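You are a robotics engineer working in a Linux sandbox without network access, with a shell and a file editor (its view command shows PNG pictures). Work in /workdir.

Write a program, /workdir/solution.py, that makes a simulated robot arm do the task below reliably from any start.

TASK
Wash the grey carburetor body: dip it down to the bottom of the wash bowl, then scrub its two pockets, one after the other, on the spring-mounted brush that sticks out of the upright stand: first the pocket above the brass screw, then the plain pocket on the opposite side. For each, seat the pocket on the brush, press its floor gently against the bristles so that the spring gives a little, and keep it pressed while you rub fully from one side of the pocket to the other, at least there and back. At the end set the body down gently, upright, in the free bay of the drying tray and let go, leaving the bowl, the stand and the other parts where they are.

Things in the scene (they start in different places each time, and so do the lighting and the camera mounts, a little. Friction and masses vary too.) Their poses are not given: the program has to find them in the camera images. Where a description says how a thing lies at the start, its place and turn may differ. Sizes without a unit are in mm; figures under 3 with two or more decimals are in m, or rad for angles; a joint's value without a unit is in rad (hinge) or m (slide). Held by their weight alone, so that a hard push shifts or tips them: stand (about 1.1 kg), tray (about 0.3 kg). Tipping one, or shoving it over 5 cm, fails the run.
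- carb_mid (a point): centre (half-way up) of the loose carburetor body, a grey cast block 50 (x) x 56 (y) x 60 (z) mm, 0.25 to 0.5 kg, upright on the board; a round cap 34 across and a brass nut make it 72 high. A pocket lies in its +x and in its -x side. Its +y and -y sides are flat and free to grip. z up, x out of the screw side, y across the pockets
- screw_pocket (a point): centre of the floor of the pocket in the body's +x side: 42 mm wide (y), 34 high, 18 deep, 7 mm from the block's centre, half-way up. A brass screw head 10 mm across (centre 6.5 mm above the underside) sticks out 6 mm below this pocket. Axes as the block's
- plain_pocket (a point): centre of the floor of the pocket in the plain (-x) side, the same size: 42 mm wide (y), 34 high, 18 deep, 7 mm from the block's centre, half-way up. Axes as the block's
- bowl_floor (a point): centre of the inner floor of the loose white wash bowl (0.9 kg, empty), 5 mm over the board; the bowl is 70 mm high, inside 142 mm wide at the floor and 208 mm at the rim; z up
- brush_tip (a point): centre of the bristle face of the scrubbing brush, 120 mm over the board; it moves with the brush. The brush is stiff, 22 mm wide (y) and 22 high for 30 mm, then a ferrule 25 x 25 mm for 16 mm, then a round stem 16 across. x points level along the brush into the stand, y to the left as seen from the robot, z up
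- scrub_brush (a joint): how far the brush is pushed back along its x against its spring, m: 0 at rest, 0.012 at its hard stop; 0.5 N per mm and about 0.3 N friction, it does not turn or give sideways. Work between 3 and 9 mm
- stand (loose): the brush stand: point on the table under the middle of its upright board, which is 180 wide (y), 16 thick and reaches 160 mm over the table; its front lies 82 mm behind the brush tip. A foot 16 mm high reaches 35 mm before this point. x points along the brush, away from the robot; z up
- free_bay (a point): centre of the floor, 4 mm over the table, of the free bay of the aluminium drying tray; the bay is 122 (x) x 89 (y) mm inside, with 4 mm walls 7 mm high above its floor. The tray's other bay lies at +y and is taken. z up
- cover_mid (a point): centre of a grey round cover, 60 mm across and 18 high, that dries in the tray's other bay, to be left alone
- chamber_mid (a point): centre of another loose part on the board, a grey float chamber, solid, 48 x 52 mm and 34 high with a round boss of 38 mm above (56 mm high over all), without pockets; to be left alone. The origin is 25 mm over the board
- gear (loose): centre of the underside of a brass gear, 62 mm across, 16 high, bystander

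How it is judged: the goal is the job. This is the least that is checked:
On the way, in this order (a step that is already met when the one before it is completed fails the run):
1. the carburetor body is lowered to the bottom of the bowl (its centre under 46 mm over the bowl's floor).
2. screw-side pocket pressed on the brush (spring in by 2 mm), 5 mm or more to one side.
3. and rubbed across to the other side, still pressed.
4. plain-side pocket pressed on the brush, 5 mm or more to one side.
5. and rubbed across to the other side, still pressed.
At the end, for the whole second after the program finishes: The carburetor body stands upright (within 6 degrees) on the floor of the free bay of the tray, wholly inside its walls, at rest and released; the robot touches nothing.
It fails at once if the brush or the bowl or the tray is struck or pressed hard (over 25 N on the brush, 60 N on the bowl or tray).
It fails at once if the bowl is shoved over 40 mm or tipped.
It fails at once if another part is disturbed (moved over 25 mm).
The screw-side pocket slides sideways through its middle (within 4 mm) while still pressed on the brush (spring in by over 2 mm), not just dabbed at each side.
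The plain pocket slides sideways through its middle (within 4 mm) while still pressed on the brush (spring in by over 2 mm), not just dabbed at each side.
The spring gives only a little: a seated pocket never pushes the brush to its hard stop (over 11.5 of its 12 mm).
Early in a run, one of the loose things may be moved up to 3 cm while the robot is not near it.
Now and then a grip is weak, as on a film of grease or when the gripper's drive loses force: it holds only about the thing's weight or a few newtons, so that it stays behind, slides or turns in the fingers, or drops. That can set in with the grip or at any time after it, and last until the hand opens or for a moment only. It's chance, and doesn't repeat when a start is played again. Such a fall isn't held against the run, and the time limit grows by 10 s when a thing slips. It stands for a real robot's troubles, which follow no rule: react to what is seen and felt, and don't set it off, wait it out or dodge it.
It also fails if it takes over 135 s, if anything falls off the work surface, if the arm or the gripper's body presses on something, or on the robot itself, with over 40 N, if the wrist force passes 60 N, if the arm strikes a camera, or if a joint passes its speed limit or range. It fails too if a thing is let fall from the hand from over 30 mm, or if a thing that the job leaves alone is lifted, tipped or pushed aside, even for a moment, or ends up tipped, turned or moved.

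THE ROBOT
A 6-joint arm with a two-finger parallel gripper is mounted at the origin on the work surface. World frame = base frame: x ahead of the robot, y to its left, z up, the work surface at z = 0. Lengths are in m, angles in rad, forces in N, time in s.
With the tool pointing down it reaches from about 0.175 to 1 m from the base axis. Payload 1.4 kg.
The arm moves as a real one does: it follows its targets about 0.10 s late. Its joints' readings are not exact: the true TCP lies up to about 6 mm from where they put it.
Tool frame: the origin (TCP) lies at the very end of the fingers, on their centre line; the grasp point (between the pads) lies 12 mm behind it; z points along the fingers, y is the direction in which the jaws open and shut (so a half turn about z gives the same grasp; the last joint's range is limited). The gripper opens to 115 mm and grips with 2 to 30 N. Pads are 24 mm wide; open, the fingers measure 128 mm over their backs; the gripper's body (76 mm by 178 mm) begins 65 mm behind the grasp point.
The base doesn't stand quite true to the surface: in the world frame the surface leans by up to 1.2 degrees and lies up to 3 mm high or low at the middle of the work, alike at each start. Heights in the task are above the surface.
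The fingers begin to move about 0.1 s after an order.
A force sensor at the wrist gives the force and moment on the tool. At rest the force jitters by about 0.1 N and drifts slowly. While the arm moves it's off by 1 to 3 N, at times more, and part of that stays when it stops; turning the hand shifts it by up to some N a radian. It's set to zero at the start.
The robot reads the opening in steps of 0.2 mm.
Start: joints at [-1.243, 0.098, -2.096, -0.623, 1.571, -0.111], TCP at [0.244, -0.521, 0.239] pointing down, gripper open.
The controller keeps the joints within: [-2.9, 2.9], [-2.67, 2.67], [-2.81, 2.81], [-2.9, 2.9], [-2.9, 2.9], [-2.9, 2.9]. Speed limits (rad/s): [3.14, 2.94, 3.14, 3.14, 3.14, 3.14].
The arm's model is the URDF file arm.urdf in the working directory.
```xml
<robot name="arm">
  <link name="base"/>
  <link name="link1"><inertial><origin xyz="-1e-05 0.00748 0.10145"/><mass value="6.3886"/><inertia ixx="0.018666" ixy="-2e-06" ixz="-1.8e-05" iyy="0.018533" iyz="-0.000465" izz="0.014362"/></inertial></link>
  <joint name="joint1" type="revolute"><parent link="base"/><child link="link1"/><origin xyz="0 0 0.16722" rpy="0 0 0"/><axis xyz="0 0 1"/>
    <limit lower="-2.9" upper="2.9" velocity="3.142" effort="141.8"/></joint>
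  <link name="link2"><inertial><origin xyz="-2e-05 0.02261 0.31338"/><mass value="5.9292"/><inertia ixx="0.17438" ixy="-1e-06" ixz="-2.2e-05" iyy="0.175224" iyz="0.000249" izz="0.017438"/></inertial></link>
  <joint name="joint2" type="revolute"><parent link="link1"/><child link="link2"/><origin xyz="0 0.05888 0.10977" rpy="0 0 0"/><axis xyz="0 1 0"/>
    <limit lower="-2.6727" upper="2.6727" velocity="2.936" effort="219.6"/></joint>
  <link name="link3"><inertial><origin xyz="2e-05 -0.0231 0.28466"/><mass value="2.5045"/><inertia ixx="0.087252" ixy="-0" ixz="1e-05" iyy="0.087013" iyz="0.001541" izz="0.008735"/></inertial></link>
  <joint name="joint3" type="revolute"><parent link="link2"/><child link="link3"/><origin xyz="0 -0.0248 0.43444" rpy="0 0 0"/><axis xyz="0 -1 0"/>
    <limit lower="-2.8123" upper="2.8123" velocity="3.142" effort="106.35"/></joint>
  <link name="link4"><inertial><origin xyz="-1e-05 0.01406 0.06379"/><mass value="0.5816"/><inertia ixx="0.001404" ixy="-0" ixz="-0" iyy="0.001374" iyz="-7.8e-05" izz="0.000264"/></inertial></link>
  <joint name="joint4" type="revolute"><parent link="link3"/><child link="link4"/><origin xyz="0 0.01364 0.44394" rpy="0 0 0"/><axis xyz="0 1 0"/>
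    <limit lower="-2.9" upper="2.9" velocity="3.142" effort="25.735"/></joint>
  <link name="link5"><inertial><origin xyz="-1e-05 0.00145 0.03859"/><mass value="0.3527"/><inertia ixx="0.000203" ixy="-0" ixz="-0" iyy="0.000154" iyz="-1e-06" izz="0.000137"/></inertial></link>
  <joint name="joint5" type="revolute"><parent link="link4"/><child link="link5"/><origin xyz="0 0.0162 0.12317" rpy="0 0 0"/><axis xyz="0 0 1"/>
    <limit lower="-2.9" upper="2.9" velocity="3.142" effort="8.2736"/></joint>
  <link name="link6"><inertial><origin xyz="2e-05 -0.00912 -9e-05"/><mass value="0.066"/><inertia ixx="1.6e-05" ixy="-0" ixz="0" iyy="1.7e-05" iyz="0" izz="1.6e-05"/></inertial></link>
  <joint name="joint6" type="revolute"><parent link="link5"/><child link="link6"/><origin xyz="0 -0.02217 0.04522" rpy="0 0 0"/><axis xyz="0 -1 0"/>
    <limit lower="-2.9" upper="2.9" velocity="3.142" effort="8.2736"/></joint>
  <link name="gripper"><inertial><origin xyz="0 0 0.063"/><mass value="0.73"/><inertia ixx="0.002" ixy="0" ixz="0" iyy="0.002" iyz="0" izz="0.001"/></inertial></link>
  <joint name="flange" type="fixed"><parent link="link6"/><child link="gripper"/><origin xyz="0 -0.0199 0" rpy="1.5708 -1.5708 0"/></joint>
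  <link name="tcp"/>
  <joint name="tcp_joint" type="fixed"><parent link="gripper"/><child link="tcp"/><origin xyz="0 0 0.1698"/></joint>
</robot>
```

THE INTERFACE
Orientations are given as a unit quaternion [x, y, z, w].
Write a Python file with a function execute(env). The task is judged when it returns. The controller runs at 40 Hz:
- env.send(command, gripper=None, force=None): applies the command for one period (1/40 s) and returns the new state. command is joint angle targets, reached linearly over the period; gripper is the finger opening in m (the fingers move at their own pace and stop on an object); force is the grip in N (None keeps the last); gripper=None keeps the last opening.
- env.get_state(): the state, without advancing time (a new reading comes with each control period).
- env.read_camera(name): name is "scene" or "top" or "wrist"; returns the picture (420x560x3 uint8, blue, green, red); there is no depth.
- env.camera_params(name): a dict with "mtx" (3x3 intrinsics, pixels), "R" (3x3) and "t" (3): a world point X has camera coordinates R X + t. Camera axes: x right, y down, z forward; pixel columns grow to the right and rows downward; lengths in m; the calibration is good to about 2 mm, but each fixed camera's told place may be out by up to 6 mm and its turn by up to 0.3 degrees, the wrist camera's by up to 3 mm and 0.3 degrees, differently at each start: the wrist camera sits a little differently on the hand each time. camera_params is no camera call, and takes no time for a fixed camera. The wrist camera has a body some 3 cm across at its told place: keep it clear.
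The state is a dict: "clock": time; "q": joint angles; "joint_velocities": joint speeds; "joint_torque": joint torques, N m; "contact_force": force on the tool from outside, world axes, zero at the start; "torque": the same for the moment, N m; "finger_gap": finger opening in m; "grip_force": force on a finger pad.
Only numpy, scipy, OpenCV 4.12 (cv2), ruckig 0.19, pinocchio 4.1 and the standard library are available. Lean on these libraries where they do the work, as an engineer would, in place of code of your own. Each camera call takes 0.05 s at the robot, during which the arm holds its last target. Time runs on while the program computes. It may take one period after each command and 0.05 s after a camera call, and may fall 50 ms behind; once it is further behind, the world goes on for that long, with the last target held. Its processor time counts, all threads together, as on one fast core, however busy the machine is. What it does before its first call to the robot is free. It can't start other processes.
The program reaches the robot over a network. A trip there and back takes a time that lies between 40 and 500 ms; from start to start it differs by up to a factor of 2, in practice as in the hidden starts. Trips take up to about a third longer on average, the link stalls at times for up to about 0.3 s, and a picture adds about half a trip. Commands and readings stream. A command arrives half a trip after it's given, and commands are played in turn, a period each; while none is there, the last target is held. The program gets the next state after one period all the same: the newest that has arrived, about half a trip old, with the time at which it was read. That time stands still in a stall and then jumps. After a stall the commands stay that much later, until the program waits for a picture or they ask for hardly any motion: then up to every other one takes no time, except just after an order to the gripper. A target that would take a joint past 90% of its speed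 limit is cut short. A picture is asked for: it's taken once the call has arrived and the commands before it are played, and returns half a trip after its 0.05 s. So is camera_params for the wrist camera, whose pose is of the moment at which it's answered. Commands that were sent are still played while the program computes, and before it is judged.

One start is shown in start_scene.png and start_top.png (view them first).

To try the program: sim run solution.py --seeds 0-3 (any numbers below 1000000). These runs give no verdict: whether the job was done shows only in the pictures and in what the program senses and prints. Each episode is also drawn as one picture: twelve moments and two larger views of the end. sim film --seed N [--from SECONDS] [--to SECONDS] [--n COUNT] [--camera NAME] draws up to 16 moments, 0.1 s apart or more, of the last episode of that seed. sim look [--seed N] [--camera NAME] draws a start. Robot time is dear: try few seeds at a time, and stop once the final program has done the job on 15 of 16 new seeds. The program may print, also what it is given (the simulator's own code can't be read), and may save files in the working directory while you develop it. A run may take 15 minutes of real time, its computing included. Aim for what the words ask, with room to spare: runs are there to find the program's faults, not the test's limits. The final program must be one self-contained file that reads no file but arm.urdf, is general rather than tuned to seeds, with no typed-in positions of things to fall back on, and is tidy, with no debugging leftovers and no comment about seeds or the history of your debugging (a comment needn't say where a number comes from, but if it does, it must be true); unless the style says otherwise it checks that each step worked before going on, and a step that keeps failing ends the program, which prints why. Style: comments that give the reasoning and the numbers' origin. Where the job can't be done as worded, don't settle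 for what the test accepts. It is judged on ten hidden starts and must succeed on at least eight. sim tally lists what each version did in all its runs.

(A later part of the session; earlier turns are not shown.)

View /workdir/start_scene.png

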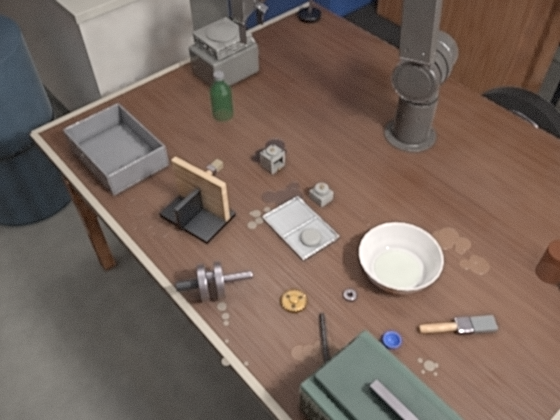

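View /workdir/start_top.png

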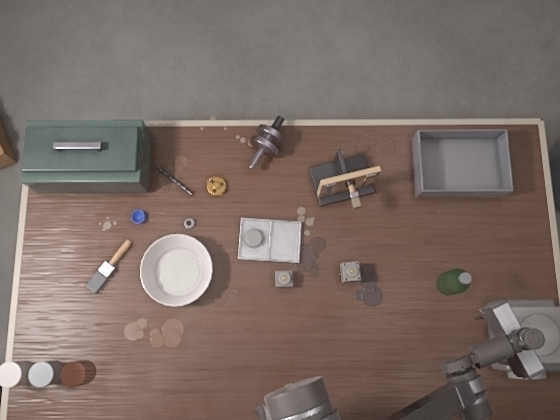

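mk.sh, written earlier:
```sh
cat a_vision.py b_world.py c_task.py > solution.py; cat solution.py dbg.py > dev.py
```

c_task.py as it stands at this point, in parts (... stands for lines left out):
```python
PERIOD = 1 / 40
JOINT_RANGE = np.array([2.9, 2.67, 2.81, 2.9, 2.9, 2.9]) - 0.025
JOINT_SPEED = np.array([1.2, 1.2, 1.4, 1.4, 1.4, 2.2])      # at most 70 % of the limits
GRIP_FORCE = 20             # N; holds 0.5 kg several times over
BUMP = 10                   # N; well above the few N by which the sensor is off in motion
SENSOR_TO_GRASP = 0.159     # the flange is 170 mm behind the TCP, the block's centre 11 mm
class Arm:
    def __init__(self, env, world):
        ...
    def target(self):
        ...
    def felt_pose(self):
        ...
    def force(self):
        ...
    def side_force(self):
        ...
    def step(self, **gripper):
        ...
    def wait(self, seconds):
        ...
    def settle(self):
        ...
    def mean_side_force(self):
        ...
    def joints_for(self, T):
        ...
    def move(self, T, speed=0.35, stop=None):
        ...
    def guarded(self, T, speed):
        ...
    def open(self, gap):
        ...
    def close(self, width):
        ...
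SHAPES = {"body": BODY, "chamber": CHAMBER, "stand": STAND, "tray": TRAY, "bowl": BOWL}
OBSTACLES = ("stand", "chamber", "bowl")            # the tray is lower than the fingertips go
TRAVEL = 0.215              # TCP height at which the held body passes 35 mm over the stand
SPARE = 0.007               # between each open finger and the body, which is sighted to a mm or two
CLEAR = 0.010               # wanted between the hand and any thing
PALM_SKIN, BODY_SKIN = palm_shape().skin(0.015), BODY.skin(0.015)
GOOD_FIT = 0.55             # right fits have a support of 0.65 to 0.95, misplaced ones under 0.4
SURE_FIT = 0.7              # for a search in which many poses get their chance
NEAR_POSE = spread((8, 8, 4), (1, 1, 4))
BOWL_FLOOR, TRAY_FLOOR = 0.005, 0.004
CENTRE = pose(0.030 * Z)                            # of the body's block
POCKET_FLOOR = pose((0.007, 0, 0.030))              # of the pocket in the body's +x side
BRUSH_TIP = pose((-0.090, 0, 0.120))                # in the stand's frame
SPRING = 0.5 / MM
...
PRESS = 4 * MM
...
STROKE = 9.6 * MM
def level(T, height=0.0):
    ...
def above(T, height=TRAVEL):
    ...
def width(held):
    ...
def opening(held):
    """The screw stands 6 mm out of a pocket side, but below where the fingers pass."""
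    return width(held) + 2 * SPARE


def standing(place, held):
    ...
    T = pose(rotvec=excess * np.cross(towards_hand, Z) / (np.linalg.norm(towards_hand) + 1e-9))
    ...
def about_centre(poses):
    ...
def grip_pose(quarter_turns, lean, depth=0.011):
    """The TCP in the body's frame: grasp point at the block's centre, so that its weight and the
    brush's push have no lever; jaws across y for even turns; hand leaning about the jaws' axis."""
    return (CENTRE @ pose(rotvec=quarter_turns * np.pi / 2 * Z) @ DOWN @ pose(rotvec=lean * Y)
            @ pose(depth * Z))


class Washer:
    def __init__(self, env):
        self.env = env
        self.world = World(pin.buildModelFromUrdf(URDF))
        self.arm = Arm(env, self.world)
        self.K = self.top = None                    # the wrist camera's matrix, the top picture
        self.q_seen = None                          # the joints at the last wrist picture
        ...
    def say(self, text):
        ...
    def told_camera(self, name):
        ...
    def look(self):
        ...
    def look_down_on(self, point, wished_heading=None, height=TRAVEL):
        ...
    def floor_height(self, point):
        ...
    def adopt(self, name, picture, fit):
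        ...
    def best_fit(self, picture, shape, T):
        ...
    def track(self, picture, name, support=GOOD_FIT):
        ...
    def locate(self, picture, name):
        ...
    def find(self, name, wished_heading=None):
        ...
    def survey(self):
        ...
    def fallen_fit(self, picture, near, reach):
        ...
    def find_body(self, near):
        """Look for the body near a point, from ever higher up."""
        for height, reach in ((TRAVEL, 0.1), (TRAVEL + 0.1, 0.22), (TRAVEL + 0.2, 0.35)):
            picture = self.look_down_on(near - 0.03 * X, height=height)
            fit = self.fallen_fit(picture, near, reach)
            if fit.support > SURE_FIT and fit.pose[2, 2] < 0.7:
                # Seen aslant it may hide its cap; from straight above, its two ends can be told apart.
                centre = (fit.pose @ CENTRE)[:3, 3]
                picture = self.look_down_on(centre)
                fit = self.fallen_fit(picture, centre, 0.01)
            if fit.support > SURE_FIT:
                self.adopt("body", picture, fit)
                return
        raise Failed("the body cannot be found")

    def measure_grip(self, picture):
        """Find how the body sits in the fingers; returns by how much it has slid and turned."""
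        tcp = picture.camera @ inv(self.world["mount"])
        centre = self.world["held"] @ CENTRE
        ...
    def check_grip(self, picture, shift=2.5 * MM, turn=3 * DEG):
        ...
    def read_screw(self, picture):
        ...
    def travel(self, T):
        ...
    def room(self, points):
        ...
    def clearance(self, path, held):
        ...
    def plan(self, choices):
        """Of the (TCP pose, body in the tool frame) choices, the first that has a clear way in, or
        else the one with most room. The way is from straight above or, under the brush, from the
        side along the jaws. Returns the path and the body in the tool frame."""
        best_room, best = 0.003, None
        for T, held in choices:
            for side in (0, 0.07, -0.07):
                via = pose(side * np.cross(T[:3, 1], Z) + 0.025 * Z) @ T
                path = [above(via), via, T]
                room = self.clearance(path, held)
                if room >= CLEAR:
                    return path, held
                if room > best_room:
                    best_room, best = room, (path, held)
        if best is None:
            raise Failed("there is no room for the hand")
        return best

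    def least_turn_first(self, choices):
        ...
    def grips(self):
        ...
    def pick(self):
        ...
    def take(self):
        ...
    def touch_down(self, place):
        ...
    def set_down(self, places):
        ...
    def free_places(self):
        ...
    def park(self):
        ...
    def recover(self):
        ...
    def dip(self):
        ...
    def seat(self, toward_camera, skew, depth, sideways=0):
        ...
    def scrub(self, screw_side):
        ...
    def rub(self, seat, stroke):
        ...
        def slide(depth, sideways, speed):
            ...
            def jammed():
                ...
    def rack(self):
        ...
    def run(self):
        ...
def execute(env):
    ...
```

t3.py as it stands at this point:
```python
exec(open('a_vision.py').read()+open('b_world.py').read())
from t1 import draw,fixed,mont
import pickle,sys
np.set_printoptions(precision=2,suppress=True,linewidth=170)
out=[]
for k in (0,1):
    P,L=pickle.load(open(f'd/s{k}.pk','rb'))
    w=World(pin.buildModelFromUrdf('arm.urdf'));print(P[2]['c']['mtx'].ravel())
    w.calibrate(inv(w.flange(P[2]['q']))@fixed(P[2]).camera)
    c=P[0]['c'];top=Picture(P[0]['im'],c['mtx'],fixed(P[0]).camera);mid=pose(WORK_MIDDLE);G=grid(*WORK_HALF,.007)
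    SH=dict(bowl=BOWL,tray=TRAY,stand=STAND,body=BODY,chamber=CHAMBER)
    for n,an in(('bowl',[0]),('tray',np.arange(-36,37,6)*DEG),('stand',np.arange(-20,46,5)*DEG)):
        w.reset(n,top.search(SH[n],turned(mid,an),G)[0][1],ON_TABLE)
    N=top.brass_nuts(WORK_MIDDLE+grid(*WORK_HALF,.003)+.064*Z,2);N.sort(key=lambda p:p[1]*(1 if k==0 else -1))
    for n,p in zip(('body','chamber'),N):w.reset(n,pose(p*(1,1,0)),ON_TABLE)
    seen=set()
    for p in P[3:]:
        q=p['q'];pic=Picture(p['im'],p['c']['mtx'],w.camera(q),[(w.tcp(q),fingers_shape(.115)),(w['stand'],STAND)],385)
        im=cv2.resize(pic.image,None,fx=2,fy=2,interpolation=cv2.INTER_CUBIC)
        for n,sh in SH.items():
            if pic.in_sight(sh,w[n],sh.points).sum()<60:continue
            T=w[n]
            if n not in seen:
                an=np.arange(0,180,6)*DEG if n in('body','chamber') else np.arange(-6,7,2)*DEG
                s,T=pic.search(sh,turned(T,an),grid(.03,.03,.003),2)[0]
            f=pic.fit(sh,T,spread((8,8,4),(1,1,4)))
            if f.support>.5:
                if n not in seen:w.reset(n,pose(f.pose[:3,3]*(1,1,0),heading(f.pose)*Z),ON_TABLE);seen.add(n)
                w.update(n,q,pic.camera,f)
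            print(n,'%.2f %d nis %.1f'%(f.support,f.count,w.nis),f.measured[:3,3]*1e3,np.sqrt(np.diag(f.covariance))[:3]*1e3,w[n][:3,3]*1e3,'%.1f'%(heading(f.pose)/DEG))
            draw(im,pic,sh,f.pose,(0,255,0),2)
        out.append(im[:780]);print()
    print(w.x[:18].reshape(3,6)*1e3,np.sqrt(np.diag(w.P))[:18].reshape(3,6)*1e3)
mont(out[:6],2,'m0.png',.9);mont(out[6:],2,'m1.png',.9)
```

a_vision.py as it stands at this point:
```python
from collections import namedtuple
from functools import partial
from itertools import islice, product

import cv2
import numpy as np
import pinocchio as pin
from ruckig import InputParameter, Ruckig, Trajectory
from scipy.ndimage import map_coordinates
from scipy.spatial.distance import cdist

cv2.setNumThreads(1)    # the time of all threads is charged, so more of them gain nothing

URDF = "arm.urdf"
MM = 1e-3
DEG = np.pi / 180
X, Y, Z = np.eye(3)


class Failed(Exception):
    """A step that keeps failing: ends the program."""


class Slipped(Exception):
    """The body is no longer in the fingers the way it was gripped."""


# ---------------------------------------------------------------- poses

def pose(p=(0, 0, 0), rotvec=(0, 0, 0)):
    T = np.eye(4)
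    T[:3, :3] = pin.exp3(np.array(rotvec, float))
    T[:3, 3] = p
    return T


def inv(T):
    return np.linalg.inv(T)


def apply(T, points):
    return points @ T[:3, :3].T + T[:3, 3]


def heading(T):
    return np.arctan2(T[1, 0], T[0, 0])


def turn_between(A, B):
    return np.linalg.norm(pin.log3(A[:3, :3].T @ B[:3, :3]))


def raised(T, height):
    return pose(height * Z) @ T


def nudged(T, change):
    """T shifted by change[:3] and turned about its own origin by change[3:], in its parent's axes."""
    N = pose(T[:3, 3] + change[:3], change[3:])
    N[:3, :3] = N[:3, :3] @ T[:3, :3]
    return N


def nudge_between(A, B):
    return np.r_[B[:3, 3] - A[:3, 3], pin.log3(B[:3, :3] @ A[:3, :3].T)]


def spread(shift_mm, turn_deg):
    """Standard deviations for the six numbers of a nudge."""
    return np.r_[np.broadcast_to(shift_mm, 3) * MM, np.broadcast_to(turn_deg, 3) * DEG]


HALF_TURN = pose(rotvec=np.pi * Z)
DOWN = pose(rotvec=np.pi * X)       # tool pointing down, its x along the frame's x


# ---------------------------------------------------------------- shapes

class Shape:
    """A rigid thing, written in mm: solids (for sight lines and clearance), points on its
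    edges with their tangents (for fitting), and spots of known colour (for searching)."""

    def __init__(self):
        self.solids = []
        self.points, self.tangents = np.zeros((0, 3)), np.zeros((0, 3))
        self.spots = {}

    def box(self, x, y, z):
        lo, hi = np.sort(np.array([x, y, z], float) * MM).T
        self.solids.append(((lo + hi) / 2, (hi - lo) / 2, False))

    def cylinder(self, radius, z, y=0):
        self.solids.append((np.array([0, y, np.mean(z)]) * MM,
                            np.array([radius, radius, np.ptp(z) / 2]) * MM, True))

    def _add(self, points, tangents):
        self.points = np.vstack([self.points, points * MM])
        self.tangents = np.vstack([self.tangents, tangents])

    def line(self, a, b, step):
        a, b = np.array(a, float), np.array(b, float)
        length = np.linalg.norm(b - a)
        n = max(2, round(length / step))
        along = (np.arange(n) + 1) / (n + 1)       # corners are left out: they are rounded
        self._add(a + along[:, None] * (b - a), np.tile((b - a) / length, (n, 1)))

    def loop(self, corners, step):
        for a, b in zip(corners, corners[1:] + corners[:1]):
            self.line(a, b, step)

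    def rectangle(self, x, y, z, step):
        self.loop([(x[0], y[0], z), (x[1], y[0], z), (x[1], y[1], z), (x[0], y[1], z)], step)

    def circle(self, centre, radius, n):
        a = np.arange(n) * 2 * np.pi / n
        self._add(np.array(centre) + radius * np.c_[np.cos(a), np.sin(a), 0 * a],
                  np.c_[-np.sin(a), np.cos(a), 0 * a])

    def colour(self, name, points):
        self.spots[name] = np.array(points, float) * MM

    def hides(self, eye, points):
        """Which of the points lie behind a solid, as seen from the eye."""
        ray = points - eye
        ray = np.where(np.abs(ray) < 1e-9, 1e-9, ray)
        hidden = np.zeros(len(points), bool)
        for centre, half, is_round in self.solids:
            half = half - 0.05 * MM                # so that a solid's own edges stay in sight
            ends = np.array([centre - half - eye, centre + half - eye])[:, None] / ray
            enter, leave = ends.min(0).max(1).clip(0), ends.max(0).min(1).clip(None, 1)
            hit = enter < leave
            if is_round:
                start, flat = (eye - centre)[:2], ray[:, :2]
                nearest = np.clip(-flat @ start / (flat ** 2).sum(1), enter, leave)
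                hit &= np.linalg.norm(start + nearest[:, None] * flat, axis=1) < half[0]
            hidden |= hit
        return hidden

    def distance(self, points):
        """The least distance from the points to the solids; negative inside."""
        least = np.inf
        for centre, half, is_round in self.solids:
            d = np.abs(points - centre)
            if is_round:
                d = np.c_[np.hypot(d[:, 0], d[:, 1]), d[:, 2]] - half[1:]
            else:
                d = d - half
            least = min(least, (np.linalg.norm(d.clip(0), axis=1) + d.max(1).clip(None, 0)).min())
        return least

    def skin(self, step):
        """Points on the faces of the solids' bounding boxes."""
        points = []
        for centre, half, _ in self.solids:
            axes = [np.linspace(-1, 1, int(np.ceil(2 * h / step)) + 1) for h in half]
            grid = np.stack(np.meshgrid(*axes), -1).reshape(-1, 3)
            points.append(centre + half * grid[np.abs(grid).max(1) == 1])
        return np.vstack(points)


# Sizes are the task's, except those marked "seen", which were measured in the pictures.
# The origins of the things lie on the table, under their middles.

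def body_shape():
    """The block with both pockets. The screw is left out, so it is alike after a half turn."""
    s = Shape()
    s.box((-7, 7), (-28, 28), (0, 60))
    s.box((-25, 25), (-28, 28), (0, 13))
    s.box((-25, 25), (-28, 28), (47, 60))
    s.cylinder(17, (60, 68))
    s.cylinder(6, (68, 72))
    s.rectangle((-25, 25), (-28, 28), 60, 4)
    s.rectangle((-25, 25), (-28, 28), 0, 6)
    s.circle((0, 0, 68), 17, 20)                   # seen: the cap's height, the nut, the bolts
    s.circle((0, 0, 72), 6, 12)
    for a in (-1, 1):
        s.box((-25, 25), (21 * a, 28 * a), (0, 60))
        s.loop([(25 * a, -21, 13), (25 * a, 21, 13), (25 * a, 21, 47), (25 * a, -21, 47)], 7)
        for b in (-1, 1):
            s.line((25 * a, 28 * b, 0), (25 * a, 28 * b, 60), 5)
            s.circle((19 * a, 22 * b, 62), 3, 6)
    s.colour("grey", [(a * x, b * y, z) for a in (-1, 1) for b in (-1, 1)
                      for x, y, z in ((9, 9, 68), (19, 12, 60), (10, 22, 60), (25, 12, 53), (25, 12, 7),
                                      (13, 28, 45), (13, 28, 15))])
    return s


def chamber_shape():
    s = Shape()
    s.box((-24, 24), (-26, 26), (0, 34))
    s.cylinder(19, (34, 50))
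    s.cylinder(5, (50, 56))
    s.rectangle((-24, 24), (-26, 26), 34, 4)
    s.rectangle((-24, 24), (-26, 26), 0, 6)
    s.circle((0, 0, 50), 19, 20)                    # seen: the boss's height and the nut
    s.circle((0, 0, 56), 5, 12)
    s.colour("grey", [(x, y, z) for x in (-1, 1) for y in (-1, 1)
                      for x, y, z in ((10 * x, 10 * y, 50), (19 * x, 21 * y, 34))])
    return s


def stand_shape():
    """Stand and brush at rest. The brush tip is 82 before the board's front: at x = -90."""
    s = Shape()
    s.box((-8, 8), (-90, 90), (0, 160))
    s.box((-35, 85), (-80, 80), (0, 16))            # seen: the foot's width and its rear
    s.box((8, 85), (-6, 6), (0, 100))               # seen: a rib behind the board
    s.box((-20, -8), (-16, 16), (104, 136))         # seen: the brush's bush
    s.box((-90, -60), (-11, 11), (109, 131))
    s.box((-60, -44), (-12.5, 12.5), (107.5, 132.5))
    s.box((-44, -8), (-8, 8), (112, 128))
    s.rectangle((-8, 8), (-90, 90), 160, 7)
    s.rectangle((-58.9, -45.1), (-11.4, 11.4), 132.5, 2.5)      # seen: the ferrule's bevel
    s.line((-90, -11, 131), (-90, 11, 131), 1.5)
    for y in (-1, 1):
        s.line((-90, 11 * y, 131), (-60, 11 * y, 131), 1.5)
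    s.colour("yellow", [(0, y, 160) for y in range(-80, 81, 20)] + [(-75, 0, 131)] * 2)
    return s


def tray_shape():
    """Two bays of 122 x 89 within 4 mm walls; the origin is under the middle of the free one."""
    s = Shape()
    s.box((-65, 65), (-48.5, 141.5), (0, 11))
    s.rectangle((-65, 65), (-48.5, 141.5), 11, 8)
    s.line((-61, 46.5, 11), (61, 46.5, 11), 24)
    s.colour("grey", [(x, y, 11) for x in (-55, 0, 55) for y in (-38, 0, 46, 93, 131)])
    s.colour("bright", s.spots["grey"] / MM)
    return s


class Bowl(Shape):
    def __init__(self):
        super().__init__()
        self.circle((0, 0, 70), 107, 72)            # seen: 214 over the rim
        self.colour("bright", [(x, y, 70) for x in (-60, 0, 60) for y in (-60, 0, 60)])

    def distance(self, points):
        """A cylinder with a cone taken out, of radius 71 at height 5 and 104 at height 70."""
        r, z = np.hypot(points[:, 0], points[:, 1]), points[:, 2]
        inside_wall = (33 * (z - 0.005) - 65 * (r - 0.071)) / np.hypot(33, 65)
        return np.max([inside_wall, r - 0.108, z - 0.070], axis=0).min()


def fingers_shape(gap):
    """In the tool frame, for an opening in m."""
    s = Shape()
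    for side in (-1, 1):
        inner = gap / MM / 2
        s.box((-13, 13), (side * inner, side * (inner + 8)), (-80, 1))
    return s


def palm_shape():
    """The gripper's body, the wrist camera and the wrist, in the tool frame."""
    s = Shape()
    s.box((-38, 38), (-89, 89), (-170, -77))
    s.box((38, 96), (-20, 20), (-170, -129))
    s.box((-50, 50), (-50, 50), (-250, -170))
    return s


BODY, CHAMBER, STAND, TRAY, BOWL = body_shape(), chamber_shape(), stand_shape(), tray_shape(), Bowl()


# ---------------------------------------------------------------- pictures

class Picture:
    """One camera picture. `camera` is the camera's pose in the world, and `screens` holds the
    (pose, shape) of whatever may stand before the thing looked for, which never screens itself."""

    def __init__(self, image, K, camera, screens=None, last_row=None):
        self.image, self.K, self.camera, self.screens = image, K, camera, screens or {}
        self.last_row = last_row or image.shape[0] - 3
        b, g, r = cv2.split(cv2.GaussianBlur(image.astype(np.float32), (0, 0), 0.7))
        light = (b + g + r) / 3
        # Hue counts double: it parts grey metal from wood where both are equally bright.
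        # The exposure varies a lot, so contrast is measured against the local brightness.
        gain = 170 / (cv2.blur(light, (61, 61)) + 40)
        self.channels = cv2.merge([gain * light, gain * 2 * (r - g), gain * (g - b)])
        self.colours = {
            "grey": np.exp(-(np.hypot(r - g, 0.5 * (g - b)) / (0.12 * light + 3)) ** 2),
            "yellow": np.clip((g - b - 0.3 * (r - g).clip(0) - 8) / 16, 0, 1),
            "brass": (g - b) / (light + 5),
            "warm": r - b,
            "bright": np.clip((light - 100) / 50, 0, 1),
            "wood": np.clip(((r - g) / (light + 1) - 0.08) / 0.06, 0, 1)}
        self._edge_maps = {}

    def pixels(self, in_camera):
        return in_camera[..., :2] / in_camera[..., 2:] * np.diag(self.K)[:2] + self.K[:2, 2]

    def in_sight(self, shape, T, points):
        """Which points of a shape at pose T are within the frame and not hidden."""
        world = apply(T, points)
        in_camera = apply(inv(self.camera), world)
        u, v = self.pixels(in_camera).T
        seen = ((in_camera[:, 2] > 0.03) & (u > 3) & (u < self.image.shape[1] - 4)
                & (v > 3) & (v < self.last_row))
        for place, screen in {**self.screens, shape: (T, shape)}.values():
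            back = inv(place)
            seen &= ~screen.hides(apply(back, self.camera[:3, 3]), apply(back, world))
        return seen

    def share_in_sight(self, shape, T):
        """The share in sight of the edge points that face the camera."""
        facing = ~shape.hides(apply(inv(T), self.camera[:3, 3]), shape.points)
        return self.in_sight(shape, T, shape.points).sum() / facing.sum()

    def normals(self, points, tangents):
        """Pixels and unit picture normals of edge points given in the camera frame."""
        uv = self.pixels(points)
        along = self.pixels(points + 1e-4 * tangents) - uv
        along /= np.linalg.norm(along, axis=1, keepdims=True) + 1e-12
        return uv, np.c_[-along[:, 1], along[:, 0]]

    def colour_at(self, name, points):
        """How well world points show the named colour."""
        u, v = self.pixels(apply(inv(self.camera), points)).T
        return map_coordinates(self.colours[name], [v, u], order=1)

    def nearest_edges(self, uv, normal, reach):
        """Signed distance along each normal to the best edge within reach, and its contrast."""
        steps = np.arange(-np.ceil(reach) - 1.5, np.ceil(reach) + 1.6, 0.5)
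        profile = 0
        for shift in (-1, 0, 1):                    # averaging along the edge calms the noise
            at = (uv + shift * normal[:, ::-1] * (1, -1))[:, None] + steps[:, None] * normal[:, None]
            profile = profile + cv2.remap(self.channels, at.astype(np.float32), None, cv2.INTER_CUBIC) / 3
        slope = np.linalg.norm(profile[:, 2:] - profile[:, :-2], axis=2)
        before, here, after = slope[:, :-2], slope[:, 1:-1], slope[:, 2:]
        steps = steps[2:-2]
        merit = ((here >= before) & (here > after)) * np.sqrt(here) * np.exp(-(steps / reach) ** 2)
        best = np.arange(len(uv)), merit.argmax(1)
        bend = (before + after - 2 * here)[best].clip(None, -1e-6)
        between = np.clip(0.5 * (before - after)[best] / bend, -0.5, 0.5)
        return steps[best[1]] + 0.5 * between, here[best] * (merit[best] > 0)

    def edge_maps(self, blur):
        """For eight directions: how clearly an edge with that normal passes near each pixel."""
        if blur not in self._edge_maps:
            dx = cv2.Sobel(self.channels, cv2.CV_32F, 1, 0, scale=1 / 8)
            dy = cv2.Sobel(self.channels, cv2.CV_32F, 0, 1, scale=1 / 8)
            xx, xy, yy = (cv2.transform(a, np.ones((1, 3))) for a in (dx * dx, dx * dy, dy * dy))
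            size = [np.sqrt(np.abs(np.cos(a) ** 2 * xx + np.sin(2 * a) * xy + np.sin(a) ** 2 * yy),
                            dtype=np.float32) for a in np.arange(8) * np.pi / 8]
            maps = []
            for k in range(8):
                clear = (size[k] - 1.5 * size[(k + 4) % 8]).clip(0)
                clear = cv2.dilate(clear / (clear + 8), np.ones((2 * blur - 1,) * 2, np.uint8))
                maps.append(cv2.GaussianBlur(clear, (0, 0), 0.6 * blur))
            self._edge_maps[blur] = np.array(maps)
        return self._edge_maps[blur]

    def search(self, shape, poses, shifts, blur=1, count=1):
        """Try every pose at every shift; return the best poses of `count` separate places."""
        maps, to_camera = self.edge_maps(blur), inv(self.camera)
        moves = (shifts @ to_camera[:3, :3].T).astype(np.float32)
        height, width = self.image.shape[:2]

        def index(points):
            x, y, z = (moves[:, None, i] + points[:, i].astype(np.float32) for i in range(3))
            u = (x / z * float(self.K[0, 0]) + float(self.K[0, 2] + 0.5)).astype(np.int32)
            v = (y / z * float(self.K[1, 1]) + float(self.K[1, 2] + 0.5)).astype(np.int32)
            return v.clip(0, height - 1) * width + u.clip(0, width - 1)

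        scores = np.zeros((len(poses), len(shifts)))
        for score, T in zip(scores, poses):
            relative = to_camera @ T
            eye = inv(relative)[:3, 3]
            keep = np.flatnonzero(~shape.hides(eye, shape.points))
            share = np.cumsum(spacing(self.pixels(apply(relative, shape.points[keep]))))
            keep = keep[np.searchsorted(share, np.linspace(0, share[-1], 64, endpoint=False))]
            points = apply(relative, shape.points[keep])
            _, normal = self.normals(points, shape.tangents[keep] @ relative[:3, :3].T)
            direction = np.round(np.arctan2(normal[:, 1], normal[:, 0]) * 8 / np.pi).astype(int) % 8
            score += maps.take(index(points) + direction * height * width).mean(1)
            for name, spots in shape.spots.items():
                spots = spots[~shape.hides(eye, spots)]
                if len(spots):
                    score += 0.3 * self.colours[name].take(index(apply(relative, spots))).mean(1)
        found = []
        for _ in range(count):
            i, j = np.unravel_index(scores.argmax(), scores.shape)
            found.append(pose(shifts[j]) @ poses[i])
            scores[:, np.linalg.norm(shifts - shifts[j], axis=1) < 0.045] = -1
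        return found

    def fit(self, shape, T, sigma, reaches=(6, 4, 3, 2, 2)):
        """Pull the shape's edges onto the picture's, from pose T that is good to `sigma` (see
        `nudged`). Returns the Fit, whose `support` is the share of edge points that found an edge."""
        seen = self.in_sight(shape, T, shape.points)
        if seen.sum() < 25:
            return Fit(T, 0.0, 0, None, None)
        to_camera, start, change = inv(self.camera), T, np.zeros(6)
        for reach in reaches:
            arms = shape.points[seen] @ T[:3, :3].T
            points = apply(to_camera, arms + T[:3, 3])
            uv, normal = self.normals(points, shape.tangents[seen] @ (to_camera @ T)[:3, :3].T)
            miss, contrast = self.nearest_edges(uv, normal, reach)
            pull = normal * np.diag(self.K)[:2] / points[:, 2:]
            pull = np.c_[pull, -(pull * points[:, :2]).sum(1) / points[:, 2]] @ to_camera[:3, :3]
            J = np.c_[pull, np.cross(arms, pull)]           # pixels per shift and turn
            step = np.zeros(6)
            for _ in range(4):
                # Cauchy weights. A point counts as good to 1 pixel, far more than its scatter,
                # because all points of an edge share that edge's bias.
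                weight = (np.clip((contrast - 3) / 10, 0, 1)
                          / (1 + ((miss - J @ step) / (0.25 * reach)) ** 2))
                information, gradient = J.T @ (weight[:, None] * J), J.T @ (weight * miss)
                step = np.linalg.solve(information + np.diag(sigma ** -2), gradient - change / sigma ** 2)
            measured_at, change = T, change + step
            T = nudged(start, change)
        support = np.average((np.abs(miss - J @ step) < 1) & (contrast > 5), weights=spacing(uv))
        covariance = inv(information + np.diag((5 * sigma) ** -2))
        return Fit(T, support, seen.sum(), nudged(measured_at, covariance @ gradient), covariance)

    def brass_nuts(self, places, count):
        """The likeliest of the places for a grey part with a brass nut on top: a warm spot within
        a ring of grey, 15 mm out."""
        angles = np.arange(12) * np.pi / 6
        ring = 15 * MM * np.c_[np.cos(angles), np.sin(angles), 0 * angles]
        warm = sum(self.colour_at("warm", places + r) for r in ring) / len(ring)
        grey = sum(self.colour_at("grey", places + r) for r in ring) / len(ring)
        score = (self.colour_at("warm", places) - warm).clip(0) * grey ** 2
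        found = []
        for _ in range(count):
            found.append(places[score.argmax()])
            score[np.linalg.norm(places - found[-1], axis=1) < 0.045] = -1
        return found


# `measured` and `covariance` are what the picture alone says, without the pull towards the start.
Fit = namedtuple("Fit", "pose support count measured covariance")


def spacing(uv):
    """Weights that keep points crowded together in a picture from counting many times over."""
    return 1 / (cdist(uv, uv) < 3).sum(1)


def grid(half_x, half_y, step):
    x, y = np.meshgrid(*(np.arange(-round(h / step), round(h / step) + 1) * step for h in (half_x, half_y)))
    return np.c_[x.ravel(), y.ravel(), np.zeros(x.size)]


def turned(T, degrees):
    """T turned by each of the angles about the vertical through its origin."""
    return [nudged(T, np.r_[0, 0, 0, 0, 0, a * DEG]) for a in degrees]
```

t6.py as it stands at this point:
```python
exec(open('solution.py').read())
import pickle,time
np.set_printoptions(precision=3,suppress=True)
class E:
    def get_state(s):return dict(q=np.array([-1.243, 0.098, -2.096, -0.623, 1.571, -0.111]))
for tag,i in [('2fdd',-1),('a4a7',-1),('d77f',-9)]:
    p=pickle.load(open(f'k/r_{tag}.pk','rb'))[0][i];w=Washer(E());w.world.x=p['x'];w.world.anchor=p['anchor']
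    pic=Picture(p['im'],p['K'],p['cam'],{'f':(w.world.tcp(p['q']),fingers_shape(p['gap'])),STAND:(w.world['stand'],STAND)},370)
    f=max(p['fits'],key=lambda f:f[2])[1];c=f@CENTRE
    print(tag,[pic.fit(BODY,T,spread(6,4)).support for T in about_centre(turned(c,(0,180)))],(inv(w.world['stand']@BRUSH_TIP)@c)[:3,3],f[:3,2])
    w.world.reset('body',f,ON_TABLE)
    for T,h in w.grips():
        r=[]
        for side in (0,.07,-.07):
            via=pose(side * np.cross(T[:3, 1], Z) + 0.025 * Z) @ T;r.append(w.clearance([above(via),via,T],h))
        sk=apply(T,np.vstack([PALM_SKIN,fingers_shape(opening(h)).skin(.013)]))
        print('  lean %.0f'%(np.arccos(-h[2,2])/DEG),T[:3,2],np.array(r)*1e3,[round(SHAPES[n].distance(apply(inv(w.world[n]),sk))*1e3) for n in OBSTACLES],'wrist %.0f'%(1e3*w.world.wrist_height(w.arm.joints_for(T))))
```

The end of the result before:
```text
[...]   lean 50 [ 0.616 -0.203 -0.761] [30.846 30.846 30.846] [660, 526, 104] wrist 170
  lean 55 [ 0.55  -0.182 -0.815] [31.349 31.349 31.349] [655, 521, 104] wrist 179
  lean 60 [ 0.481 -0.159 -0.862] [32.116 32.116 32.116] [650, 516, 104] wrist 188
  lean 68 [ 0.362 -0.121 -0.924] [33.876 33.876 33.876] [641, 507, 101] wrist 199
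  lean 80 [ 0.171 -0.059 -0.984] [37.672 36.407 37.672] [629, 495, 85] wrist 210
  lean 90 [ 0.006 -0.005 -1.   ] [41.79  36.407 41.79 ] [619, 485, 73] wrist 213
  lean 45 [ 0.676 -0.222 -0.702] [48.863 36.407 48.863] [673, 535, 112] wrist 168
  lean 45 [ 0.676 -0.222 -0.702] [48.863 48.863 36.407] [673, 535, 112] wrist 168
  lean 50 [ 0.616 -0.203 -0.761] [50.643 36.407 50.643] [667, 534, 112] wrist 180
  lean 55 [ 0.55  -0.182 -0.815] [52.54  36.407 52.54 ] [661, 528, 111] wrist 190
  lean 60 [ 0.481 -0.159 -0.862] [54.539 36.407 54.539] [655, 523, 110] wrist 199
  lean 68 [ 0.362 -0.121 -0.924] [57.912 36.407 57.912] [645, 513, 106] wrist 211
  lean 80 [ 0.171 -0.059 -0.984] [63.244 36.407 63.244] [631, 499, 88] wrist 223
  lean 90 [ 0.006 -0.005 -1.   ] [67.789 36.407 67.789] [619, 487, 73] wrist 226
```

```bash
cd /workdir; python3 - <<'E'
s=open('c_task.py').read()
def rep(a,b):
    global s
    assert a in s,a
    s=s.replace(a,b)
a=s.index("            if fit.support > SURE_FIT and fit.pose[2, 2] < 0.7:");b=s.index("        raise Failed(\"the body cannot be found\")")
s=s[:a]+'''            if fit.support > SURE_FIT and fit.pose[2, 2] < 0.7:
                # Its outline hardly tells its two ends apart, but from above the cap stands out.
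                centre = (fit.pose @ CENTRE)[:3, 3]
                picture = self.look_down_on(centre - 0.02 * X)
                fit = self.fallen_fit(picture, centre, 0.01)
                if fit.support > SURE_FIT:
                    ends = about_centre(turned(fit.pose @ CENTRE, (0, 180)))
                    fit = picture.fit(BODY, max(ends, key=partial(cap_contrast, picture)), spread(6, 4))
            elif fit.support <= SURE_FIT:
                continue
            if fit.support > GOOD_FIT:
                self.adopt("body", picture, fit)
                return
'''+s[b:]
rep('''class Washer:''','''def cap_contrast(picture, T):
    """For a body lying at T: how much the place of its cap differs in colour from the ground seen
    to either side. Bare ground gives under 20, a cap more; an end that is hidden counts as 20."""
    up = T[2, :3] * (1, 1, 0)
    across = np.cross(up, Z)
    cap, left, right = (np.array([(65 * Z + 15 * up + (offset + d) * across) * MM for d in (-2, 0, 2)])
                        for offset in (0, 23, -23))
    if not picture.in_sight(BODY, T, np.vstack([cap + 3 * MM * up, left, right])).all():
        return 20
    cap, left, right = (picture.channels_at(apply(T, patch)).mean(0) for patch in (cap, left, right))
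    return min(np.linalg.norm(cap - left), np.linalg.norm(cap - right))


class Washer:''')
rep("best_room, best = 0.003, None","best_room, best = 0.001, None")
open('c_task.py','w').write(s)
s=open('a_vision.py').read()
rep('''    def nearest_edges''','''    def channels_at(self, points):
        uv = self.pixels(apply(inv(self.camera), points)).astype(np.float32)
        return cv2.remap(self.channels, uv[None], None, cv2.INTER_LINEAR)[0]

    def nearest_edges''')
open('a_vision.py','w').write(s)
s=open('t6.py').read()
rep("    w.world.reset('body',f,ON_TABLE)","""    ends=about_centre(turned(c,(0,180)));print('   cap',[(round(float(cap_contrast(pic,T))),T[:2,2]) for T in ends]);f=pic.fit(BODY,max(ends,key=partial(cap_contrast,pic)),spread(6,4)).pose
    w.world.reset('body',f,ON_TABLE)
    if tag!='a4a7' or i!=-1:continue""")
rep("('d77f',-9)]","('d77f',-9),('2fdd',-2),('a4a7',-2),('d77f',-10)]")
open('t6.py','w').write(s)
E
sh mk.sh; python3 t6.py
```

```text
2fdd [np.float64(0.9046223958333333), np.float64(0.8481765834932821)] [-0.048  0.369 -0.091] [-0.475  0.88  -0.009]
   cap [(50, array([-0.475,  0.88 ])), (18, array([ 0.475, -0.88 ]))]
a4a7 [np.float64(0.8643951363605139), np.float64(0.7477477477477477)] [ 0.005 -0.007 -0.1  ] [ 0.976  0.215 -0.028]
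   cap [(20, array([0.976, 0.215])), (62, array([-0.976, -0.215]))]
  lean 45 [ 0.741  0.151 -0.654] [-8.624 -5.043 -7.739] [22, -5, 321] wrist 47
  lean 45 [ 0.741  0.151 -0.654] [-8.624 -7.739 -5.043] [22, -5, 321] wrist 47
  lean 50 [ 0.683  0.137 -0.717] [-8.606 -7.63  -5.254] [22, -5, 320] wrist 69
  lean 55 [ 0.62   0.122 -0.775] [-8.423 -7.653 -3.677] [15, -1, 320] wrist 91
  lean 60 [ 0.551  0.107 -0.827] [-8.264 -7.808 -3.107] [8, -2, 320] wrist 111
  lean 68 [ 0.434  0.08  -0.897] [-8.264 -7.971 -1.653] [-1, 5, 320] wrist 141
  lean 80 [ 0.242  0.037 -0.97 ] [-8.264 -7.973 -6.16 ] [-6, 14, 320] wrist 181
  lean 90 [ 0.074  0.    -0.997] [-8.264 -7.965 -7.254] [-7, 19, 320] wrist 198
  lean 45 [ 0.741  0.151 -0.654] [-8.624  4.223 -7.604] [29, 4, 321] wrist 56
  lean 45 [ 0.741  0.151 -0.654] [-8.624 -7.604  4.223] [29, 4, 321] wrist 56
  lean 50 [ 0.683  0.137 -0.717] [-8.624 -7.478  4.223] [22, 4, 320] wrist 80
  lean 55 [ 0.62   0.122 -0.775] [-8.624 -7.478  4.599] [15, 5, 320] wrist 102
  lean 60 [ 0.551  0.107 -0.827] [-8.624 -7.478  4.771] [8, 6, 320] wrist 123
  lean 68 [ 0.434  0.08  -0.897] [-8.624 -7.904 -1.189] [-1, 10, 320] wrist 153
  lean 80 [ 0.242  0.037 -0.97 ] [-8.624 -7.838 -5.883] [-6, 15, 320] wrist 194
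  lean 90 [ 0.074  0.    -0.997] [-8.624 -7.944 -7.275] [-7, 19, 320] wrist 211
d77f [np.float64(0.9554905782975958), np.float64(0.8476601393959509)] [-0.101  0.771 -0.087] [-0.951  0.31  -0.007]
   cap [(53, array([-0.951,  0.31 ])), (17, array([ 0.951, -0.31 ]))]
2fdd [np.float64(0.9514761050399608), np.float64(0.7824280251103712)] [-0.048  0.369 -0.091] [-0.472  0.881  0.003]
   cap [(27, array([-0.472,  0.881])), (13, array([ 0.472, -0.881]))]
a4a7 [np.float64(0.8028028348495196), np.float64(0.7904763227136719)] [ 0.006 -0.003 -0.091] [-0.976 -0.216 -0.021]
   cap [(76, array([-0.976, -0.216])), (20, array([0.976, 0.216]))]
d77f [np.float64(0.9208641381472003), np.float64(0.7978752314041145)] [-0.103  0.77  -0.09 ] [-0.954  0.301  0.017]
   cap [(37, array([-0.954,  0.301])), (9, array([ 0.954, -0.301]))]
```

```bash
cd /workdir; python3 - <<'E'
s=open('c_task.py').read()
def rep(a,b):
    global s
    assert a in s,a
    s=s.replace(a,b)
rep("Bare ground gives under 20, a cap more; an end that is hidden counts as 20.","Bare ground gives under 20, a cap mostly over 30; a hidden end counts as 24.");rep("return 20","return 24")
rep('''    """The screw stands 6 mm out of a pocket side, but below where the fingers pass."""\n''','')
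open('c_task.py','w').write(s)
E
sh mk.sh; cat dev.py inj.py > devi.py; time sim run devi.py --seeds 3,4,6
```

```text
seed 3: ran (117.52 s, 1.82 s of it while the program computed)
  peaks (forces smoothed over 0.04 s; joint_speed as a share of its limit): {'wrist_N': 8.43, 'joint_speed': 0.7}
  printed:
    TAG 2fdd
      28.4 s  dipped: the body was felt to touch the bowl's floor
    INJECT drop 30.5833
      31.0 s  the grip has weakened to 0 N
      31.4 s  the body has left the fingers
      46.1 s  taking the body to where it can be gripped well
      84.2 s  scrubbed the screw-side pocket, the spring in by 4.3, 3.6, 4.2, 3.6 mm
     102.3 s  scrubbed the plain pocket, the spring in by 3.3, 2.9, 3.3, 3.9 mm
     116.0 s  the body stands in the free bay
    x [-0.05  2.86 -4.14 -4.45 -0.06  0.66  0.27 -0.39  1.15 -0.52  0.69  0.93] [ -2.8  -11.89  -2.05]
    brass [0.2]
seed 4: ran (92.17 s, 1.11 s of it while the program computed)
  peaks (forces smoothed over 0.04 s; joint_speed as a share of its limit): {'wrist_N': 5.13, 'joint_speed': 0.7}
  printed:
    TAG d77f
      24.0 s  dipped: the body was felt to touch the bowl's floor
    INJECT weak 24.475
      24.7 s  the grip has weakened to 2 N
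      58.7 s  scrubbed the screw-side pocket, the spring in by 4.0, 3.4, 3.5, 3.2 mm
      76.5 s  scrubbed the plain pocket, the spring in by 3.6, 3.0, 3.4, 4.4 mm
      90.6 s  the body stands in the free bay
    x [-0.07  2.59  0.02 -1.49 -0.2   0.68 -0.35 -0.67  0.53 -1.66  3.93  0.79] [-0.74 -5.48  6.  ]
    brass [0.19]
seed 6: ran (44.38 s, 1.19 s of it while the program computed)
  peaks (forces smoothed over 0.04 s; joint_speed as a share of its limit): {'wrist_N': 10.9, 'joint_speed': 0.33}
  printed:
    TAG a4a7
      28.2 s  dipped: the body was felt to touch the bowl's floor
    INJECT drop 36.7333
      37.6 s  the body has left the fingers
      42.7 s  giving up: there is no room for the hand
    x [-0.03  2.96 -3.85 -0.99  0.37  1.99 -0.01 -0.98  1.65  0.59  1.68  2.71] [-2.27 -7.47 -4.91]
    brass [-0.  0.]
seed 3 drawn, picture: /workdir/pics/film_46_3.png
seed 4 drawn, picture: /workdir/pics/film_46_4.png
seed 6 drawn, picture: /workdir/pics/film_46_6.png
3 run

real	3m34.009s
user	0m0.068s
sys	0m0.013s
```

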